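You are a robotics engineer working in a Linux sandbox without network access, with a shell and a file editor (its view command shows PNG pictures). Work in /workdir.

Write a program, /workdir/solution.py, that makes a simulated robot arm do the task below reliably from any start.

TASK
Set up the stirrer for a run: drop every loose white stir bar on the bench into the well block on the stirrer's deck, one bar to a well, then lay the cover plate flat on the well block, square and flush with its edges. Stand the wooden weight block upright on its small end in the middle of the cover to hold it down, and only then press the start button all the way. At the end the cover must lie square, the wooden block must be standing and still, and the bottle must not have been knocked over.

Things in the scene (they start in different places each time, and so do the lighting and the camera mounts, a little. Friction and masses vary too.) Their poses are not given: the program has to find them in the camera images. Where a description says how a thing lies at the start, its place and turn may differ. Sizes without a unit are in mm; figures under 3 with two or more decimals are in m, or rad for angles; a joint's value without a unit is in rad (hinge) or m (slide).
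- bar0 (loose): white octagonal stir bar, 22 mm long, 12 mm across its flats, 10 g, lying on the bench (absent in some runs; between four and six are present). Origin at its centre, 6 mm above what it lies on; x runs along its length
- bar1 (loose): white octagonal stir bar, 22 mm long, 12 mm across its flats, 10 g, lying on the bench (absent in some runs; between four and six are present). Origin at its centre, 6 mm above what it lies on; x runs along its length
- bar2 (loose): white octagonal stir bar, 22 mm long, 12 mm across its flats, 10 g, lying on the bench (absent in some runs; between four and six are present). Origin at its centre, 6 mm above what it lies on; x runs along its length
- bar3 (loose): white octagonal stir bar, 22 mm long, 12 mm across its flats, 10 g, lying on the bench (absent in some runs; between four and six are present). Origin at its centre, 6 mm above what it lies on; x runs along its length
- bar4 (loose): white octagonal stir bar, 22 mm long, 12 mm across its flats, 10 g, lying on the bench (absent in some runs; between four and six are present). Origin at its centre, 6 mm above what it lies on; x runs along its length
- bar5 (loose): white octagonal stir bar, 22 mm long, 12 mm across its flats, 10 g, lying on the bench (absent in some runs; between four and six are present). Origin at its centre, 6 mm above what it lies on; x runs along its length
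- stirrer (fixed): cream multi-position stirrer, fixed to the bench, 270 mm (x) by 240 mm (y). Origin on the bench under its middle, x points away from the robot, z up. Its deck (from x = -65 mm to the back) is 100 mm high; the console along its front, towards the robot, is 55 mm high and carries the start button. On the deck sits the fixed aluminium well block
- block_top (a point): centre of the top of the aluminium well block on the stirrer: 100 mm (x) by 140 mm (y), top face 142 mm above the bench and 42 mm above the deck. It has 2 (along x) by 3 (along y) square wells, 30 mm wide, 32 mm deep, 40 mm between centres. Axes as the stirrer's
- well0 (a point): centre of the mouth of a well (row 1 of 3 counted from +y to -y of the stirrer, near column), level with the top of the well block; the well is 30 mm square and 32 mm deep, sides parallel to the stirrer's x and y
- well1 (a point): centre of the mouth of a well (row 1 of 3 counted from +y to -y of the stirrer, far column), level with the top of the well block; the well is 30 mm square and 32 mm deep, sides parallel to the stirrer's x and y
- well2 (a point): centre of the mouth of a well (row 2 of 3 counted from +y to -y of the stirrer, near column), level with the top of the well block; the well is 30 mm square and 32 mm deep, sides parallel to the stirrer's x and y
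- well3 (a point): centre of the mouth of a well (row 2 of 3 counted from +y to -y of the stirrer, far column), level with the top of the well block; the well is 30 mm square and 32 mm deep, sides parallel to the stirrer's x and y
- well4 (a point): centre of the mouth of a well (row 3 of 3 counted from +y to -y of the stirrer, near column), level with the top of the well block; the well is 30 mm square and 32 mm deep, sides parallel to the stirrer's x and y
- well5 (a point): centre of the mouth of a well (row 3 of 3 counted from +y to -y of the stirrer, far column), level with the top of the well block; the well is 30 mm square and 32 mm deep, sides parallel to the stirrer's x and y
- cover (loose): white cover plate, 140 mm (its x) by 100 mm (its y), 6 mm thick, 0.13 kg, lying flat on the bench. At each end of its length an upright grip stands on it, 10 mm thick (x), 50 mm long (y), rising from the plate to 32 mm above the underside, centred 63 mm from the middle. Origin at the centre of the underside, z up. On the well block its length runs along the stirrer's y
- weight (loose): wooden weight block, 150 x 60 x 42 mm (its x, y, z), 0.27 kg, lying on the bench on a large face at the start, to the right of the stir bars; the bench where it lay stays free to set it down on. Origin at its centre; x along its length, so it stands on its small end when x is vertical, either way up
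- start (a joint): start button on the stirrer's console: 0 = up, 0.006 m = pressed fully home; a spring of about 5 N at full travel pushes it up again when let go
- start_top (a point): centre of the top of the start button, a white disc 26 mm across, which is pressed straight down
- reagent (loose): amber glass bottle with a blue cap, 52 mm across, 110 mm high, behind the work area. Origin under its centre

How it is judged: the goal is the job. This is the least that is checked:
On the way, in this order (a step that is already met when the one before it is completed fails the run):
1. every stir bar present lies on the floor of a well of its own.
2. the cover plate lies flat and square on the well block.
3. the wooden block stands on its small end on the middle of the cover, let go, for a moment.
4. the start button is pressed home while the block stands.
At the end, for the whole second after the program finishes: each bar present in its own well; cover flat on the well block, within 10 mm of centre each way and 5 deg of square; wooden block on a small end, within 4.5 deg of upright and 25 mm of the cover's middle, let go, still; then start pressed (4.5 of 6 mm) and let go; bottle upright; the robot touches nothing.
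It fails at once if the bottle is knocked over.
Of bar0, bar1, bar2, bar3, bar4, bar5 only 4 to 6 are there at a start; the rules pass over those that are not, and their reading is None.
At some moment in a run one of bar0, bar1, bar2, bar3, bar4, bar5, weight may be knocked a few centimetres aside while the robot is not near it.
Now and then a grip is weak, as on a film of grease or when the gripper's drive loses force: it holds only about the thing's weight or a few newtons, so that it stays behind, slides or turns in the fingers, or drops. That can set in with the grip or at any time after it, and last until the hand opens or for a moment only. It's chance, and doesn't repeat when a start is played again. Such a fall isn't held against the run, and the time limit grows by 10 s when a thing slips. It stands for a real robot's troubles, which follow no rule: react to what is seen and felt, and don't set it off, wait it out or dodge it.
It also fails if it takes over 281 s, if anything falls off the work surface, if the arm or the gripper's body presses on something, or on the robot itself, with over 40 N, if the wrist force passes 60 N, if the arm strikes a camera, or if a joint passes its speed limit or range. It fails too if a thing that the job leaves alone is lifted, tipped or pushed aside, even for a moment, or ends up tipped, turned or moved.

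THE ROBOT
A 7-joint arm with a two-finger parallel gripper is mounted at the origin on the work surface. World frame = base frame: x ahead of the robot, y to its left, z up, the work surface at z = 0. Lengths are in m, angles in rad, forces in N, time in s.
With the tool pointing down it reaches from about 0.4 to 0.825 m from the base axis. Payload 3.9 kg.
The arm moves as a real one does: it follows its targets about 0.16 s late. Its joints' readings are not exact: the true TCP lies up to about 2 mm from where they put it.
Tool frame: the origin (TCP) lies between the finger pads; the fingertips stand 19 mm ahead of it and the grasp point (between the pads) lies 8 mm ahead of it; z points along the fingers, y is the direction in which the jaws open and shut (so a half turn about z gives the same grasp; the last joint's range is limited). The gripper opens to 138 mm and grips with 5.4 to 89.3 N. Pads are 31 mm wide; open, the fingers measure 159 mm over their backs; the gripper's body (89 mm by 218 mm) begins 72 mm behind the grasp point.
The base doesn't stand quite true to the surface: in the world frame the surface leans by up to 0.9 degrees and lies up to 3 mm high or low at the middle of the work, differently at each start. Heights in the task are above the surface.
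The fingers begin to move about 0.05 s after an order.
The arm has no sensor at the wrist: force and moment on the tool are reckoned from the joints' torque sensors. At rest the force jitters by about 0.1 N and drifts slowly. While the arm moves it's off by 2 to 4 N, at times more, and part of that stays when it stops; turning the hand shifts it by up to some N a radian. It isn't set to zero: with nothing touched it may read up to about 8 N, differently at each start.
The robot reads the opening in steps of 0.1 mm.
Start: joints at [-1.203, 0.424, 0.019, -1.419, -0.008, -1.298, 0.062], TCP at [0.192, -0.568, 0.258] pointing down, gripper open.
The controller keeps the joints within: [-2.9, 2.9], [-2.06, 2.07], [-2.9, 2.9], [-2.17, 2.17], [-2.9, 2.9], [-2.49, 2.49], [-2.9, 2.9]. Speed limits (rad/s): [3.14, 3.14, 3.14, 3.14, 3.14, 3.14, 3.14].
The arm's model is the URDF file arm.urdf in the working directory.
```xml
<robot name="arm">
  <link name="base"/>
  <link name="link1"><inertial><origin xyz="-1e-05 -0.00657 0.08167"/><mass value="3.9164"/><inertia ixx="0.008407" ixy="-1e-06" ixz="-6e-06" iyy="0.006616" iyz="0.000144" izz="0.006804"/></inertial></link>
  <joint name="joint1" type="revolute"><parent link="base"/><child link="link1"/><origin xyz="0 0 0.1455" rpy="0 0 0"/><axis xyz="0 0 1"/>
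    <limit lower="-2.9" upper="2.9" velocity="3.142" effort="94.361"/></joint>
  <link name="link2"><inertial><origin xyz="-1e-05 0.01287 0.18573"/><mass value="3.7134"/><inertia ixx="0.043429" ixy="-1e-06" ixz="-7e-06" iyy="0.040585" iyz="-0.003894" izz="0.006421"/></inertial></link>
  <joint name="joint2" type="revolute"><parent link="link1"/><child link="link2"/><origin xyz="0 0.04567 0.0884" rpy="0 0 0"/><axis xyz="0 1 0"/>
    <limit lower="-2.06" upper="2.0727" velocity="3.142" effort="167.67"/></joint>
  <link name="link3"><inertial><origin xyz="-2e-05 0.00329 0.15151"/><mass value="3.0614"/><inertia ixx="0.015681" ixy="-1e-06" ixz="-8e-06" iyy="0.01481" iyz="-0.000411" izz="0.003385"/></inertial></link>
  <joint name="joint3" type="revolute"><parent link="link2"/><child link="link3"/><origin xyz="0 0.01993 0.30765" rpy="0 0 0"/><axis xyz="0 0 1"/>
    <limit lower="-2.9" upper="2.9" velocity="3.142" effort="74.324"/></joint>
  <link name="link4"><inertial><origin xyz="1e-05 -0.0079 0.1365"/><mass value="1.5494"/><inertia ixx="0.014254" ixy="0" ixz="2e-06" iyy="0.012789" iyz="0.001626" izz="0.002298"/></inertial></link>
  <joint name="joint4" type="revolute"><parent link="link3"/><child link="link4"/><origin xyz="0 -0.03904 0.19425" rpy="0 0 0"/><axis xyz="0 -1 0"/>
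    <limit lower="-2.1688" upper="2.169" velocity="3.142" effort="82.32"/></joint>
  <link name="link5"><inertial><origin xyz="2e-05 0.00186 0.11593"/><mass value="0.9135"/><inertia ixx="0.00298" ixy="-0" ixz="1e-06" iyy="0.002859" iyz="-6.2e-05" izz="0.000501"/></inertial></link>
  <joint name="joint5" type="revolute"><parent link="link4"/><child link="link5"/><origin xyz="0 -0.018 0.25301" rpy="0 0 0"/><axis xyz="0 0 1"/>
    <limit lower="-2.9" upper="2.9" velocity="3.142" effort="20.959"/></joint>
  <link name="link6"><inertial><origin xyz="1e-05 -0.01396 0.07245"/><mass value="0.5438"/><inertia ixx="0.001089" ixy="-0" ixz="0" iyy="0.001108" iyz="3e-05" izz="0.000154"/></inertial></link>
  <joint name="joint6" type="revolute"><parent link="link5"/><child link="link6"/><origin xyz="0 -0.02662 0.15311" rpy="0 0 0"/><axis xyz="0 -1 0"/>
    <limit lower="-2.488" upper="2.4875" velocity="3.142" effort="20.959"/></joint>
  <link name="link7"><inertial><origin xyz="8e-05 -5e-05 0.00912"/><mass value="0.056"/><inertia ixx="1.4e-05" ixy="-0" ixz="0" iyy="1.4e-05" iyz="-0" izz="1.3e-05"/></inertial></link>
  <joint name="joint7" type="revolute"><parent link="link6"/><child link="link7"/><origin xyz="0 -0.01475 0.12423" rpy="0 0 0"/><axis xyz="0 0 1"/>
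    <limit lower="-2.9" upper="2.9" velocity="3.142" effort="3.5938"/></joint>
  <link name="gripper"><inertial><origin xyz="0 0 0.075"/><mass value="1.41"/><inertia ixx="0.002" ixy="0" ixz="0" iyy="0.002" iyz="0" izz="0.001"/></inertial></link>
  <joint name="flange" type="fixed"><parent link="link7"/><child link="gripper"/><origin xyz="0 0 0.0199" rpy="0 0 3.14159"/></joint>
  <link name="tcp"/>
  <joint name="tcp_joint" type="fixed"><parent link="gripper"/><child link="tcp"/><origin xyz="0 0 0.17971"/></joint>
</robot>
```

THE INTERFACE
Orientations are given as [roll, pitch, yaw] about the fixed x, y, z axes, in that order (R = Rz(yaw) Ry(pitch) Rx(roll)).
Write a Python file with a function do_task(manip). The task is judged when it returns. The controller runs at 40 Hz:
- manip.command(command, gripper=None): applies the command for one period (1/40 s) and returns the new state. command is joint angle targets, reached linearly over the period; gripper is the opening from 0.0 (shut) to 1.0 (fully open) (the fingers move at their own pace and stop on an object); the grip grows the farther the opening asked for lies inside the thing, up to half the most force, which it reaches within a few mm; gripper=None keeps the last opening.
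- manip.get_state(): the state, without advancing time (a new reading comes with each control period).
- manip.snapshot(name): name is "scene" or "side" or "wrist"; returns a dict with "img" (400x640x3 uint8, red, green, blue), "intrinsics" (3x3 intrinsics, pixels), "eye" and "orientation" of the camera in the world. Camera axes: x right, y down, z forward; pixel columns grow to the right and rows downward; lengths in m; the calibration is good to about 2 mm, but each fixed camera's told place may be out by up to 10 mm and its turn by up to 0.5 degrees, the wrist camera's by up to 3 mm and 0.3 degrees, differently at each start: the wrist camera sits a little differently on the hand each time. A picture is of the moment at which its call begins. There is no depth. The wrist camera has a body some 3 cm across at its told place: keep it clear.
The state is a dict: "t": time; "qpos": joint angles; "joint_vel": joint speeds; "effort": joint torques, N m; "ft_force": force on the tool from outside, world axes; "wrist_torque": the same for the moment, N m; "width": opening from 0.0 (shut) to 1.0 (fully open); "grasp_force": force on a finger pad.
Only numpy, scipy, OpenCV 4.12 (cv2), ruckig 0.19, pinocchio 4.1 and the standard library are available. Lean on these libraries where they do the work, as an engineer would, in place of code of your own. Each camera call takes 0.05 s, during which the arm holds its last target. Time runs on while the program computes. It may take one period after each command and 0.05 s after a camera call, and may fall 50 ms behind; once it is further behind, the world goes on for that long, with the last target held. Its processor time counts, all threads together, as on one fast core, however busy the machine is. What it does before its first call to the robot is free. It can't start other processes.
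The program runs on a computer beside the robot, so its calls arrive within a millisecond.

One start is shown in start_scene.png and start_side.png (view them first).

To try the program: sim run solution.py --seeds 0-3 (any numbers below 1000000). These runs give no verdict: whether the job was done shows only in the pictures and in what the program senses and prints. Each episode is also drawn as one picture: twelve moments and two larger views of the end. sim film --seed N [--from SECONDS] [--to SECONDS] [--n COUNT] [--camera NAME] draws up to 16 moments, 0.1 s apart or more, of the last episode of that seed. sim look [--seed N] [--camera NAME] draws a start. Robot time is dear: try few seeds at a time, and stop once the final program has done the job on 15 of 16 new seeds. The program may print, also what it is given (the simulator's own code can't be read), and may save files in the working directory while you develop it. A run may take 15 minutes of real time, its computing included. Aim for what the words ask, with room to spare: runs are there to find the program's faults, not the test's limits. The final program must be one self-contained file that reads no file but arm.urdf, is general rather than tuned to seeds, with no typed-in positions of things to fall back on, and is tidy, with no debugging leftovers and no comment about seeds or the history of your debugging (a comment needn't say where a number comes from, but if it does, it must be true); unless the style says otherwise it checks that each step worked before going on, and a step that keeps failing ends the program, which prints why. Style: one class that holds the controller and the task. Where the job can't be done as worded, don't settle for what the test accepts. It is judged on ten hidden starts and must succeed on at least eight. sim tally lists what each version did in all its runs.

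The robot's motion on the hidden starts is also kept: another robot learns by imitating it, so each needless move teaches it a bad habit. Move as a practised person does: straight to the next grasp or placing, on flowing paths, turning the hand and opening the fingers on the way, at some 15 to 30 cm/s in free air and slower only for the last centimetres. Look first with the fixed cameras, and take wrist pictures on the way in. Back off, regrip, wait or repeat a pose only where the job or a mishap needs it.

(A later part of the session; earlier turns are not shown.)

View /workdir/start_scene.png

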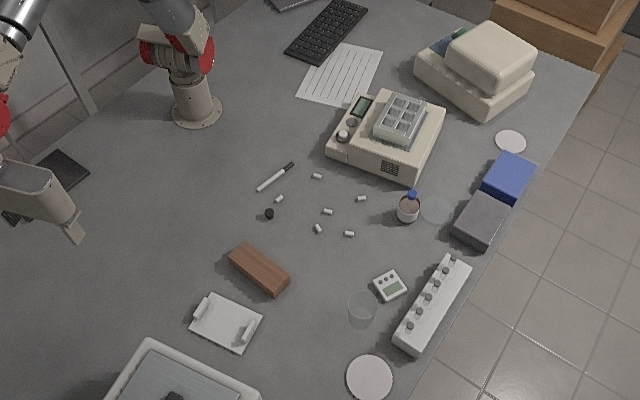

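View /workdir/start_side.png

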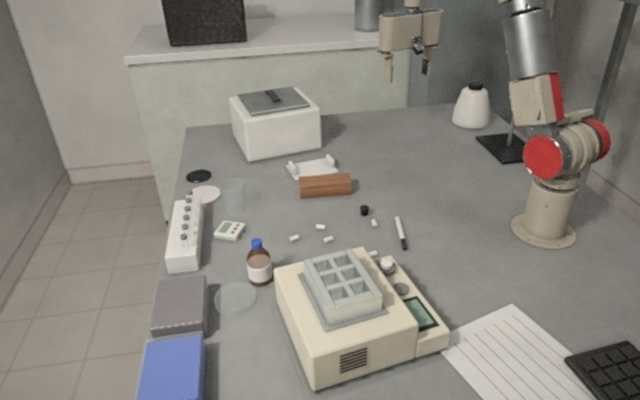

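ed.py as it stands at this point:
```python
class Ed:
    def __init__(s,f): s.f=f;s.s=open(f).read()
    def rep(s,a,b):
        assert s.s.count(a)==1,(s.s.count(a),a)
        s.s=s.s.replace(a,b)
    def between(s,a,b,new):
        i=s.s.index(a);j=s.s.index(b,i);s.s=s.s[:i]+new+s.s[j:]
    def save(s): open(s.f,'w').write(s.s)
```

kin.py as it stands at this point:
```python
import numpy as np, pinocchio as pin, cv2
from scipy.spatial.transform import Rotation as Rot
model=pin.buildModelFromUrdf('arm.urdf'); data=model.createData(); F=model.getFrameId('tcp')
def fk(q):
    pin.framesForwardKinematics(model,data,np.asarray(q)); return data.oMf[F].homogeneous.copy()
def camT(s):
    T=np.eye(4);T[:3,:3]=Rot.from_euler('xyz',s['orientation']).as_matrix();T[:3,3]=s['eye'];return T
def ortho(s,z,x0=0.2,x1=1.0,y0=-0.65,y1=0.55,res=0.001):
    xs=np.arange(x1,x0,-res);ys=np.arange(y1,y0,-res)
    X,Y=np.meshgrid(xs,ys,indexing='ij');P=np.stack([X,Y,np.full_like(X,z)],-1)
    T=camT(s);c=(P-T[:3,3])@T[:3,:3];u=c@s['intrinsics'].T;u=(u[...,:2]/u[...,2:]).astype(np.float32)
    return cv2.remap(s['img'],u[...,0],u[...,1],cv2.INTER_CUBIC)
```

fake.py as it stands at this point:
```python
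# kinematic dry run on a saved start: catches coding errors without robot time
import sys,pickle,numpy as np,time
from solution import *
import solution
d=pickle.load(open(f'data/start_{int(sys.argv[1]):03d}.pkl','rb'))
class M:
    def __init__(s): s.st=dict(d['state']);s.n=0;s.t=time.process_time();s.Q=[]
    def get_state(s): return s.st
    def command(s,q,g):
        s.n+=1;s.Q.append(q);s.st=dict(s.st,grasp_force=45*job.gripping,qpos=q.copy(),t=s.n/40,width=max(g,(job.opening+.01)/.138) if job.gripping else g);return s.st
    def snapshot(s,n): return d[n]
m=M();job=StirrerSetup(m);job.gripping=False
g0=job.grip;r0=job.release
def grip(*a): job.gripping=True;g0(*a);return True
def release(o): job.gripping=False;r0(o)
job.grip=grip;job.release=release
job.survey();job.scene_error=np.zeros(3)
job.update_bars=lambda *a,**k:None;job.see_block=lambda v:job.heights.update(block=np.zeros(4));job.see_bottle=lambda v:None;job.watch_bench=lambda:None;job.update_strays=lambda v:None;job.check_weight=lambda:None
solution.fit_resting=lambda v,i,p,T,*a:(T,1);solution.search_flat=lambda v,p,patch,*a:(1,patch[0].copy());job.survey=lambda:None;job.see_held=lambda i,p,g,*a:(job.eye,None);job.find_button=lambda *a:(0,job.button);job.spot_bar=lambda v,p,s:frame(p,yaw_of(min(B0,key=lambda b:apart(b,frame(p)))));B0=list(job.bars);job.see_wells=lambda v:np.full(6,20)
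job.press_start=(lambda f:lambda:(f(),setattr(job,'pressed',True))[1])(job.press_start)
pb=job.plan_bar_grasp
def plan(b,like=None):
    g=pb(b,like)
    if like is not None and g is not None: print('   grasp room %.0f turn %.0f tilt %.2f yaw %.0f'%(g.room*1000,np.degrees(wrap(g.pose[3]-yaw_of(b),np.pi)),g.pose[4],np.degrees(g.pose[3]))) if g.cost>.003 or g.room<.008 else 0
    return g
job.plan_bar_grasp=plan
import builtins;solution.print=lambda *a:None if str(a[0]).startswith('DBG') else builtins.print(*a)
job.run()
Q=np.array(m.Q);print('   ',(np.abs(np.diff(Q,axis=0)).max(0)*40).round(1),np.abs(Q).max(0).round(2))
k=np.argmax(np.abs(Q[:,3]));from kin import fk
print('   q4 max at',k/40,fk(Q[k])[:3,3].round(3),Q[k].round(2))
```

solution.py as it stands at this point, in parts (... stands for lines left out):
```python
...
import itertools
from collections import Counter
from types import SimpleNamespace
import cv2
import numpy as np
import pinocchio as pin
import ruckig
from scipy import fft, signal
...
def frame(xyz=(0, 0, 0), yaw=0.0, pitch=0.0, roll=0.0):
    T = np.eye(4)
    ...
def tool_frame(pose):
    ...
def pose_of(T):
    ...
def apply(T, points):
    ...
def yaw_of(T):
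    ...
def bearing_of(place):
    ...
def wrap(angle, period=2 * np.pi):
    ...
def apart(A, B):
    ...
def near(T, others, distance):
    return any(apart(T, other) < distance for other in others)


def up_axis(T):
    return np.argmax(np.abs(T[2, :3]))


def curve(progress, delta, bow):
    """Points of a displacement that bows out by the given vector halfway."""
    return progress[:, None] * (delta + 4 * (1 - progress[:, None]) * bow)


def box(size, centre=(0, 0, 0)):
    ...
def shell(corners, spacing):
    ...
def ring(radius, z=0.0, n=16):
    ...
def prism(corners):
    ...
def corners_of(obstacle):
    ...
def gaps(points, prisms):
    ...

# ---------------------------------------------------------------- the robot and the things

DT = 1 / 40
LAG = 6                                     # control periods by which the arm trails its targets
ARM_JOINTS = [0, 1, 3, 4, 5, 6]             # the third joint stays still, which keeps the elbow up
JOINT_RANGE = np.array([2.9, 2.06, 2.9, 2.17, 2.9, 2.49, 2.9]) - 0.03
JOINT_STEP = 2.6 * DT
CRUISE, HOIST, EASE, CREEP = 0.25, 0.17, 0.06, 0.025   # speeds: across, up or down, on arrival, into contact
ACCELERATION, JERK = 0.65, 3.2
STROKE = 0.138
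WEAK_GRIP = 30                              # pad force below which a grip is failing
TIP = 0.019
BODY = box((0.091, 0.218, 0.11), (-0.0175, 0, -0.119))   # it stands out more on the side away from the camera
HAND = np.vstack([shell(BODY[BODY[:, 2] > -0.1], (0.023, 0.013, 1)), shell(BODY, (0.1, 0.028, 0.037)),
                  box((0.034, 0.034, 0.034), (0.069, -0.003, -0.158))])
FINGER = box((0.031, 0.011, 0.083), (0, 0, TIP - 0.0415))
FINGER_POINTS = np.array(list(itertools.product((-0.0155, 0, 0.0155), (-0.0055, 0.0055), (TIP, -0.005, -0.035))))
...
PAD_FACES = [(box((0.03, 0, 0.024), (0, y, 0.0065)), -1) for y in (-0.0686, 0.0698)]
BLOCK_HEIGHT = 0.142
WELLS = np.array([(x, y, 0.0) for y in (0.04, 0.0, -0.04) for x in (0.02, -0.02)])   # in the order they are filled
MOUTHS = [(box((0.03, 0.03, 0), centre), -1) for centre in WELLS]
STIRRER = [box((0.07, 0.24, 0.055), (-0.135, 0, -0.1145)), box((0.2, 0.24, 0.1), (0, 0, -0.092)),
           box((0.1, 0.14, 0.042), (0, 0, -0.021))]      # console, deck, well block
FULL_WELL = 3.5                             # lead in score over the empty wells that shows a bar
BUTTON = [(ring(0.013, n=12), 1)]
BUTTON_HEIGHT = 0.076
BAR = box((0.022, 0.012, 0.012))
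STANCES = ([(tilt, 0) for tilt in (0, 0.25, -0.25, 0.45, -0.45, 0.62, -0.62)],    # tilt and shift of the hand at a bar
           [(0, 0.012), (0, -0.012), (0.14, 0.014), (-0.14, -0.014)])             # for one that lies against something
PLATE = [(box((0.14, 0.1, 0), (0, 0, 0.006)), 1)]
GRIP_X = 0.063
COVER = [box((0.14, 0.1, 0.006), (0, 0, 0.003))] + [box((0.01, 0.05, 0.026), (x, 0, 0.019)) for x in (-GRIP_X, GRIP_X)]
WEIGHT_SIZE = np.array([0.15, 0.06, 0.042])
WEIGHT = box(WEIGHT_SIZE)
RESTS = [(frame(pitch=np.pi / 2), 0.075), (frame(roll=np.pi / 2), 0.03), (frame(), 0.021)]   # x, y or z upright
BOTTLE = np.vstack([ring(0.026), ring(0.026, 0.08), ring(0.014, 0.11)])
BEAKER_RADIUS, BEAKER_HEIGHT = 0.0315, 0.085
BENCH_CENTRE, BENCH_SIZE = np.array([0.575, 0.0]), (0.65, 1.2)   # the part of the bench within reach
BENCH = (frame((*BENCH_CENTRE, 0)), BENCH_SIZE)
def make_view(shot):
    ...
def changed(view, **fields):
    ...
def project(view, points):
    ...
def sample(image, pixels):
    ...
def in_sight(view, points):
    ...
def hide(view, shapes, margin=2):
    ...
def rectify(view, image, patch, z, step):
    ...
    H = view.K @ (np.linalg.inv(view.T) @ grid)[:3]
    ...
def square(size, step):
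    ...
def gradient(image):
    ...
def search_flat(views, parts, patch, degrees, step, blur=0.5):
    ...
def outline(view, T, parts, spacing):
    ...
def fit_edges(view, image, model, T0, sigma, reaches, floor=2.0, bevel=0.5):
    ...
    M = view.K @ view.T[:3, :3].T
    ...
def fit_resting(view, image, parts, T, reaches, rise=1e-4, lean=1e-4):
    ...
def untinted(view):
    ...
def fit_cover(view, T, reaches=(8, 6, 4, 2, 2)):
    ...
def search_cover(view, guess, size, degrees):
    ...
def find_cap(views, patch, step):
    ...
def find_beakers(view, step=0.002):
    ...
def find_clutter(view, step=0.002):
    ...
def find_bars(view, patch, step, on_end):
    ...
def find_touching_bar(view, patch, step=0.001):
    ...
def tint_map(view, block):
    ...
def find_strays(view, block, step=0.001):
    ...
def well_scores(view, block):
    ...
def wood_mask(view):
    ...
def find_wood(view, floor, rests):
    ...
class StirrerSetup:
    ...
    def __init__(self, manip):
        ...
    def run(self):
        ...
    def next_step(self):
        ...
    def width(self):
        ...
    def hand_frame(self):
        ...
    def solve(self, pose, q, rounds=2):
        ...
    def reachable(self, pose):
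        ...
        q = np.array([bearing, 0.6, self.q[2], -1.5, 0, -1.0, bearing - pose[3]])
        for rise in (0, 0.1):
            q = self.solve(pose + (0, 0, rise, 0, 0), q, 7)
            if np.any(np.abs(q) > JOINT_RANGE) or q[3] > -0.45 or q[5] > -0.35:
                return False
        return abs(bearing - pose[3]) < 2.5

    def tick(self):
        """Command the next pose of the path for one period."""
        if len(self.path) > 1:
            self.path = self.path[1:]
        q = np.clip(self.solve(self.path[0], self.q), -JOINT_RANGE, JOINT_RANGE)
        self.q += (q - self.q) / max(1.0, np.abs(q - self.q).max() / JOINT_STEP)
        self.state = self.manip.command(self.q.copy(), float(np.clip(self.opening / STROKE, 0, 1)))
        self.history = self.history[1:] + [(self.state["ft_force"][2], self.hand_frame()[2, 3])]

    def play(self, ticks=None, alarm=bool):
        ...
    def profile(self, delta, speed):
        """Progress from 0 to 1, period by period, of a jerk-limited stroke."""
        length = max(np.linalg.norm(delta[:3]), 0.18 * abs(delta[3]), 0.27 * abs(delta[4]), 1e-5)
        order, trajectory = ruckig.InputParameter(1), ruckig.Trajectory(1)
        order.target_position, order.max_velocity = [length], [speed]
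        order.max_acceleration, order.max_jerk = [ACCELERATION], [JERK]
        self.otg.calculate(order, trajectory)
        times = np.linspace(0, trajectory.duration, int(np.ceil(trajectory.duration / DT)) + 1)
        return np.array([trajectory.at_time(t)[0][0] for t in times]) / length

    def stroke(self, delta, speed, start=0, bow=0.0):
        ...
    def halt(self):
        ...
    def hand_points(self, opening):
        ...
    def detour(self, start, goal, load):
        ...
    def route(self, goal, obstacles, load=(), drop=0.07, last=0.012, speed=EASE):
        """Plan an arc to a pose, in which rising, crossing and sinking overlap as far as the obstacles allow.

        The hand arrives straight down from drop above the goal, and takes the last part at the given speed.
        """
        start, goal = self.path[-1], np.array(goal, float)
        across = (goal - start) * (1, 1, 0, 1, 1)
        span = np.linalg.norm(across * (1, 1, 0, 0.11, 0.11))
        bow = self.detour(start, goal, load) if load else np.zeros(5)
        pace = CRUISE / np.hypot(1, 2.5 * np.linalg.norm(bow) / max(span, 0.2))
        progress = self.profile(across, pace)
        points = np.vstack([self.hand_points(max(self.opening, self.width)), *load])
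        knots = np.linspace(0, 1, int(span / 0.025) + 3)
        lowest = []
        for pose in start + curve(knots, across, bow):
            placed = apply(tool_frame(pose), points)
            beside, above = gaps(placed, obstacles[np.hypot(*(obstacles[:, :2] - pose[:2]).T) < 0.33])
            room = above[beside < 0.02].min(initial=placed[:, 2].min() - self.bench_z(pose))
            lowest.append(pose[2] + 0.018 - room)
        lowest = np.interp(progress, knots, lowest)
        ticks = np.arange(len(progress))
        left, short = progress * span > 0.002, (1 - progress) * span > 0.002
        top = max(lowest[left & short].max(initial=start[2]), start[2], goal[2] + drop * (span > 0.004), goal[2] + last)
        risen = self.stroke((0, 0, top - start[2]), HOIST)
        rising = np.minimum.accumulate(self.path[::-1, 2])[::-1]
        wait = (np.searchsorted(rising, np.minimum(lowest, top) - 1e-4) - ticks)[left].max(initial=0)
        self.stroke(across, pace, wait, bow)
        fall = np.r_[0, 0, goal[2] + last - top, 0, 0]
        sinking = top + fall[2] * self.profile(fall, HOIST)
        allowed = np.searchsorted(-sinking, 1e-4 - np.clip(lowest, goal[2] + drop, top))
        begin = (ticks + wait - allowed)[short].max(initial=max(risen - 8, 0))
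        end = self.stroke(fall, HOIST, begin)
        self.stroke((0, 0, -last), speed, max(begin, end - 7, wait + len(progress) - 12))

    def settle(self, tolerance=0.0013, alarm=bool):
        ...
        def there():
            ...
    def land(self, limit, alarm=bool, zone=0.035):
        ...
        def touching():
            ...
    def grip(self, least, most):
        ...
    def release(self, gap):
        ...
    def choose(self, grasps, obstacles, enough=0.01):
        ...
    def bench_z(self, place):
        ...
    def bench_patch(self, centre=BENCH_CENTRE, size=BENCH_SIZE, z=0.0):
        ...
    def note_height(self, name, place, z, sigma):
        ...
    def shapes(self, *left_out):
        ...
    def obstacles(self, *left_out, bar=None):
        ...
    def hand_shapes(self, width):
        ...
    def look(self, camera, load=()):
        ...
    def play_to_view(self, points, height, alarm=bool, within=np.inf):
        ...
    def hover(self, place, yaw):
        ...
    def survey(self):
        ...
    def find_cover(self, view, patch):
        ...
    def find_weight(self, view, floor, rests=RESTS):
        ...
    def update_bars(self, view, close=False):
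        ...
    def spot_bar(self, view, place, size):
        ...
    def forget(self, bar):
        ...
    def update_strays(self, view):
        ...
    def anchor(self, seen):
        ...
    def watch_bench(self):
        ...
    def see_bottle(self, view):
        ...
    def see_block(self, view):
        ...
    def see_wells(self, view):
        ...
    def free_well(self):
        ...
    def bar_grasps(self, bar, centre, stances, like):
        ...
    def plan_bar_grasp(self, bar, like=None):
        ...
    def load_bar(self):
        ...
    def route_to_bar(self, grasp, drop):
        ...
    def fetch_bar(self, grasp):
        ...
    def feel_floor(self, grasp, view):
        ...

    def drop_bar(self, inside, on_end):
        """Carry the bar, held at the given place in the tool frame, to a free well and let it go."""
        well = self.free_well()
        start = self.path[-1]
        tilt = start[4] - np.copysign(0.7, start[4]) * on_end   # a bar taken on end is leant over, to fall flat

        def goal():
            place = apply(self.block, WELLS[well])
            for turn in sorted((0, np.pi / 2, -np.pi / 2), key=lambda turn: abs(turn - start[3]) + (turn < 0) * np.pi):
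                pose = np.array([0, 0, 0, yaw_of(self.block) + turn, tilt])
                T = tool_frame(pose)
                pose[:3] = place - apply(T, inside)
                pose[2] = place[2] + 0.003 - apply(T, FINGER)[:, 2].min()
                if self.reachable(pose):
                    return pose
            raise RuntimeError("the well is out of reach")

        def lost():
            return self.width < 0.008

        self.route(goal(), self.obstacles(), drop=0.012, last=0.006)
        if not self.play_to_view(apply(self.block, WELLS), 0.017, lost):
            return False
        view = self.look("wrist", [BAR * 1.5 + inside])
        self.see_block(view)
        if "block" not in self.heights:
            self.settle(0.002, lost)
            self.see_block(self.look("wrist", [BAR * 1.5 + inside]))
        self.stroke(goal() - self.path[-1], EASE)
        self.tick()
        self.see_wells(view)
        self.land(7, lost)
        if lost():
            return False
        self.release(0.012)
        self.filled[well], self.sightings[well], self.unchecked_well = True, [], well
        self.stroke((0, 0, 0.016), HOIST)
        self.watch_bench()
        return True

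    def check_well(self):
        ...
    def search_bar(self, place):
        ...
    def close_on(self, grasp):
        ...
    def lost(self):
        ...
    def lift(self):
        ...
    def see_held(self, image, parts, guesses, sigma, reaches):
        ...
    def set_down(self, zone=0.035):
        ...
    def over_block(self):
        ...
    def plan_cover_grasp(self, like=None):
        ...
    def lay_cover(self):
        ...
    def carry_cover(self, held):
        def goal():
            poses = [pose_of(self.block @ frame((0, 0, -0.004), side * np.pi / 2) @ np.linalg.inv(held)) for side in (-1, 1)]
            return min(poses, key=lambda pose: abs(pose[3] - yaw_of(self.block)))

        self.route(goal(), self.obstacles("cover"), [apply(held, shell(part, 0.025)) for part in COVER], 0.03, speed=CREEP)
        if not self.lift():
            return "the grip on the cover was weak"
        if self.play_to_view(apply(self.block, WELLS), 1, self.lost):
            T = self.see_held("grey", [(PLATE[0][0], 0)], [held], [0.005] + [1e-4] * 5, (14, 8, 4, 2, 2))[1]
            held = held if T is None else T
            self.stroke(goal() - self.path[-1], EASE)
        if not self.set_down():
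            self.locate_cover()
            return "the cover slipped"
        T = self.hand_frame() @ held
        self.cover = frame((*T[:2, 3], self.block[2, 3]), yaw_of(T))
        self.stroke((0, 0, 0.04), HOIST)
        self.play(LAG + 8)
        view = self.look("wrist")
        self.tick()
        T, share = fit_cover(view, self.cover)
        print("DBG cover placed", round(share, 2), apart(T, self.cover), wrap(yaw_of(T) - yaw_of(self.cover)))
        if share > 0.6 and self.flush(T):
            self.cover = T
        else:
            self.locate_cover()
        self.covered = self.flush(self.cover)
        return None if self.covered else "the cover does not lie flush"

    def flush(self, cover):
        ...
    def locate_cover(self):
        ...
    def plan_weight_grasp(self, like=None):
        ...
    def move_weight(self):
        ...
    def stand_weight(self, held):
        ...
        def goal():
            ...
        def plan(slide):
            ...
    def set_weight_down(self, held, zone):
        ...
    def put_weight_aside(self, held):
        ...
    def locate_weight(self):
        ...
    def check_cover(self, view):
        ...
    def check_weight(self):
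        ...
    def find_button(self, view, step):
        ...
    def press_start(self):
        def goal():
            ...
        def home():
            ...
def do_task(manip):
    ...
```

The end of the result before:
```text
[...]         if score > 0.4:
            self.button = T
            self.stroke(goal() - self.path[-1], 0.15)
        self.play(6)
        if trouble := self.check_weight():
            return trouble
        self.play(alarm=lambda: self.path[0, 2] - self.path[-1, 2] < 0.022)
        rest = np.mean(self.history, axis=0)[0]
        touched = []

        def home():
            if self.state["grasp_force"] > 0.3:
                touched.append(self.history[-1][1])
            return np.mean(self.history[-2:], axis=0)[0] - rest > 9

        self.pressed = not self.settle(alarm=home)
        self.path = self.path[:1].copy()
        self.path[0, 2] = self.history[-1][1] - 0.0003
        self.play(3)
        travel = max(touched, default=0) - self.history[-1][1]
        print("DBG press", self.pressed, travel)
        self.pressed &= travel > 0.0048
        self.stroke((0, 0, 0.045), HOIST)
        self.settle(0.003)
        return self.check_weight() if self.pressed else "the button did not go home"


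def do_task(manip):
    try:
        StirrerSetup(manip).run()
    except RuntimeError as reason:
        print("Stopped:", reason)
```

```bash
cd /workdir && python - <<'E'
from ed import Ed
e=Ed('tail.py')
e.rep('''    def tick(self):''','''    def joint_rate(self, poses):
        """The fastest turning of a joint along evenly spaced poses, per whole way; large near a singularity."""
        joints = list(itertools.accumulate(poses[1:], lambda q, pose: self.solve(pose, q), initial=self.solve(poses[0], self.q, 5)))
        return np.abs(np.diff(joints, axis=0)).max() * (len(poses) - 1)

    def tick(self):''')
e.rep("        length = max(np.linalg.norm(delta[:3]), 0.18 * abs(delta[3]), 0.27 * abs(delta[4]), 1e-5)\n","        length = length_of(delta)\n")
e.between("        pace = CRUISE / np.hypot","        risen = self.stroke",'''        points = np.vstack([self.hand_points(max(self.opening, self.width)), *load])
        knots = np.linspace(0, 1, int(span / 0.025) + 3)
        poses = start + curve(knots, across, bow)
        lowest = []
        for pose in poses:
            placed = apply(tool_frame(pose), points)
            beside, above = gaps(placed, obstacles[np.hypot(*(obstacles[:, :2] - pose[:2]).T) < 0.33])
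            room = above[beside < 0.02].min(initial=placed[:, 2].min() - self.bench_z(pose))
            lowest.append(pose[2] + 0.018 - room)
        poses[:, 2] = max(start[2], goal[2] + drop)
        pace = min(CRUISE / np.hypot(1, 2.5 * np.linalg.norm(bow) / max(span, 0.2)),
                   JOINT_SPEED * length_of(across) / max(self.joint_rate(poses), 1e-5))
        progress = self.profile(across, pace)
        lowest = np.interp(progress, knots, lowest)
        ticks = np.arange(len(progress))
        left, short = progress * span > 0.002, (1 - progress) * span > 0.002
        top = max(lowest[left & short].max(initial=start[2]), start[2], goal[2] + drop * (span > 0.004), goal[2] + last)
''')
e.between("        def goal():\n            place = apply(self.block, WELLS[well])","        def lost():\n            return self.width < 0.008",'''        def goal(turn):
            pose = np.array([0, 0, 0, yaw_of(self.block) + turn, tilt])
            place, T = apply(self.block, WELLS[well]), tool_frame(pose)
            pose[:3] = place - apply(T, inside)
            pose[2] = place[2] + 0.003 - apply(T, FINGER)[:, 2].min()
            return pose

        def effort(turn):
            return self.joint_rate(np.linspace(np.r_[start[:2], 0.17, start[3:]], goal(turn), 9)) + 3 * (turn < 0)

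''')
e.rep('''        self.route(goal(), self.obstacles(), drop=0.012, last=0.006)''','''        turn = min((turn for turn in (0, np.pi / 2, -np.pi / 2) if self.reachable(goal(turn))), key=effort, default=None)
        if turn is None:
            raise RuntimeError("the well is out of reach")
        self.route(goal(turn), self.obstacles(), drop=0.012, last=0.006)''')
e.rep("        self.stroke(goal() - self.path[-1], EASE)\n        self.tick()","        self.stroke(goal(turn) - self.path[-1], EASE)\n        self.tick()")
e.save()
e=Ed('head.py')
e.rep("JOINT_STEP = 2.6 * DT\n","JOINT_SPEED, JOINT_STEP = 1.8, 2.5 * DT     # as planned, and the most that one period may ask\n")
e.rep("def curve(",'''def length_of(delta):
    """Length of a change of pose, with a turn counted by the way the gripper's body travels."""
    return max(np.linalg.norm(delta[:3]), 0.18 * abs(delta[3]), 0.27 * abs(delta[4]), 1e-5)


def curve(''')
e.save()
e=Ed('fake.py');e.rep("s.n+=1;","s.n+=1;s.dev=max(getattr(s,'dev',0),np.linalg.norm(fk(q)[:3,3]-job.path[0,:3]));");e.rep("import solution\n","import solution\nfrom kin import fk\n")
e.s=e.s[:e.s.index("k=np.argmax(np.abs(Q[:,3]))")]+"print('q6 %.2f dev %.0f'%(Q[:,5].max(),m.dev*1000))\n";e.save()
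E
export OPENBLAS_NUM_THREADS=1; cat head.py tail.py > solution.py; for s in $(seq 0 23); do python fake.py $s | tr '\n' ' '; echo; done
```

```text
Done after 59.0 s.     [1.  0.8 0.  1.4 1.2 1.9 2.5] [1.2  0.83 0.03 2.08 1.57 1.92 1.8 ] q6 -0.57 dev 0 
Done after 55.3 s.     [1.  0.7 0.  1.6 1.  2.1 2.5] [1.2  0.96 0.03 2.11 1.38 1.98 1.98] q6 -0.62 dev 2 
   grasp room 12 turn -75 tilt -0.45 yaw 34 Done after 54.2 s.     [1.1 0.7 0.  1.4 1.1 1.9 2.1] [1.19 0.81 0.03 2.02 1.53 1.96 1.41] q6 -0.38 dev 0 
   grasp room 17 turn -15 tilt 0.00 yaw 117 Done after 53.6 s.     [0.9 0.6 0.  1.5 1.  2.  2.4] [1.2  0.88 0.03 2.14 1.39 1.96 1.97] q6 -0.54 dev 0 
Done after 57.9 s.     [0.9 0.6 0.  1.4 1.3 1.9 2.5] [1.2  0.82 0.03 2.02 1.55 1.86 1.56] q6 -0.61 dev 0 
   grasp room 10 turn 0 tilt -0.62 yaw 68 Done after 53.6 s.     [1.2 0.9 0.  1.5 1.6 2.  2.5] [1.2  0.86 0.03 1.98 1.5  1.83 2.25] q6 -0.66 dev 1 
Done after 60.5 s.     [0.8 0.7 0.  1.5 1.  2.  2.4] [1.2  0.86 0.03 2.14 1.47 1.87 1.75] q6 -0.54 dev 3 
   grasp room 9 turn -75 tilt 0.00 yaw -3    grasp room 10 turn -30 tilt 0.45 yaw -76 Done after 49.1 s.     [0.8 0.8 0.  1.4 0.9 1.9 2.3] [1.2  0.9  0.03 2.06 1.54 1.76 1.15] q6 -0.59 dev 0 
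   grasp room 9 turn -60 tilt 0.00 yaw -79 Done after 52.5 s.     [0.9 0.7 0.  1.5 1.1 2.1 2.1] [1.2  0.94 0.03 2.11 1.4  1.94 1.55] q6 -0.56 dev 0 
   grasp room 14 turn -30 tilt 0.00 yaw 35 Done after 61.4 s.     [0.9 0.8 0.  1.2 0.9 1.3 2.4] [1.2  0.95 0.03 2.11 1.39 2.03 1.6 ] q6 -0.56 dev 0 
   grasp room 9 turn 15 tilt -0.45 yaw 46 Done after 52.7 s.     [1.  0.9 0.  1.5 1.1 2.  2.5] [1.21 0.85 0.03 2.02 1.53 2.   1.58] q6 -0.44 dev 7 
Done after 49.2 s.     [0.8 0.7 0.  1.5 1.  2.1 2.3] [1.2  0.93 0.03 2.13 1.39 2.   1.48] q6 -0.55 dev 0 
Done after 46.4 s.     [0.9 0.7 0.  1.4 1.2 1.9 1.1] [1.19 0.82 0.03 2.13 1.53 1.94 1.2 ] q6 -0.55 dev 0 
Done after 54.0 s.     [1.  0.7 0.  1.4 1.1 2.  2.5] [1.2  0.86 0.03 2.11 1.53 1.83 1.59] q6 -0.35 dev 3 
   grasp room 10 turn 75 tilt -0.62 yaw 41    grasp room 20 turn 30 tilt -0.25 yaw 39 Done after 60.2 s.     [0.9 0.7 0.  1.6 1.4 2.1 2.4] [1.2  0.96 0.03 2.08 1.41 2.   2.34] q6 -0.46 dev 0 
Done after 47.7 s.     [1.2 0.7 0.  1.4 1.2 1.9 2.5] [1.2  0.82 0.03 2.13 1.57 1.89 1.98] q6 -0.55 dev 1 
Done after 56.8 s.     [0.8 0.8 0.  1.5 1.1 2.  2.2] [1.2  0.87 0.03 2.13 1.48 2.   1.53] q6 -0.55 dev 0 
Done after 53.6 s.     [0.8 0.8 0.  1.4 1.  1.9 2.5] [1.2  0.84 0.03 2.11 1.51 1.95 1.92] q6 -0.58 dev 2 
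   grasp room 18 turn 15 tilt -0.25 yaw 36 Done after 59.7 s.     [0.9 0.7 0.  1.4 1.2 1.9 2.5] [1.2  0.82 0.03 2.05 1.56 1.72 1.64] q6 -0.49 dev 3 
Done after 55.9 s.     [0.8 0.9 0.  1.4 1.1 1.9 1.6] [1.19 0.84 0.03 2.01 1.58 2.   2.05] q6 -0.61 dev 0 
Done after 54.8 s.     [1.  0.6 0.  1.5 1.1 2.  2.5] [1.19 0.88 0.03 2.07 1.43 1.92 1.87] q6 -0.58 dev 6 
Done after 48.0 s.     [1.1 0.7 0.  1.4 1.1 1.9 2.5] [1.2  0.85 0.03 2.13 1.52 1.92 1.33] q6 -0.55 dev 5 
Done after 59.9 s.     [0.9 0.6 0.  1.5 0.9 2.  2. ] [1.2  0.9  0.03 2.07 1.39 1.9  1.4 ] q6 -0.61 dev 0 
Done after 46.0 s.     [0.9 0.7 0.  1.4 1.3 1.9 2.3] [1.2  0.82 0.03 2.14 1.56 1.84 1.31] q6 -0.56 dev 0
```

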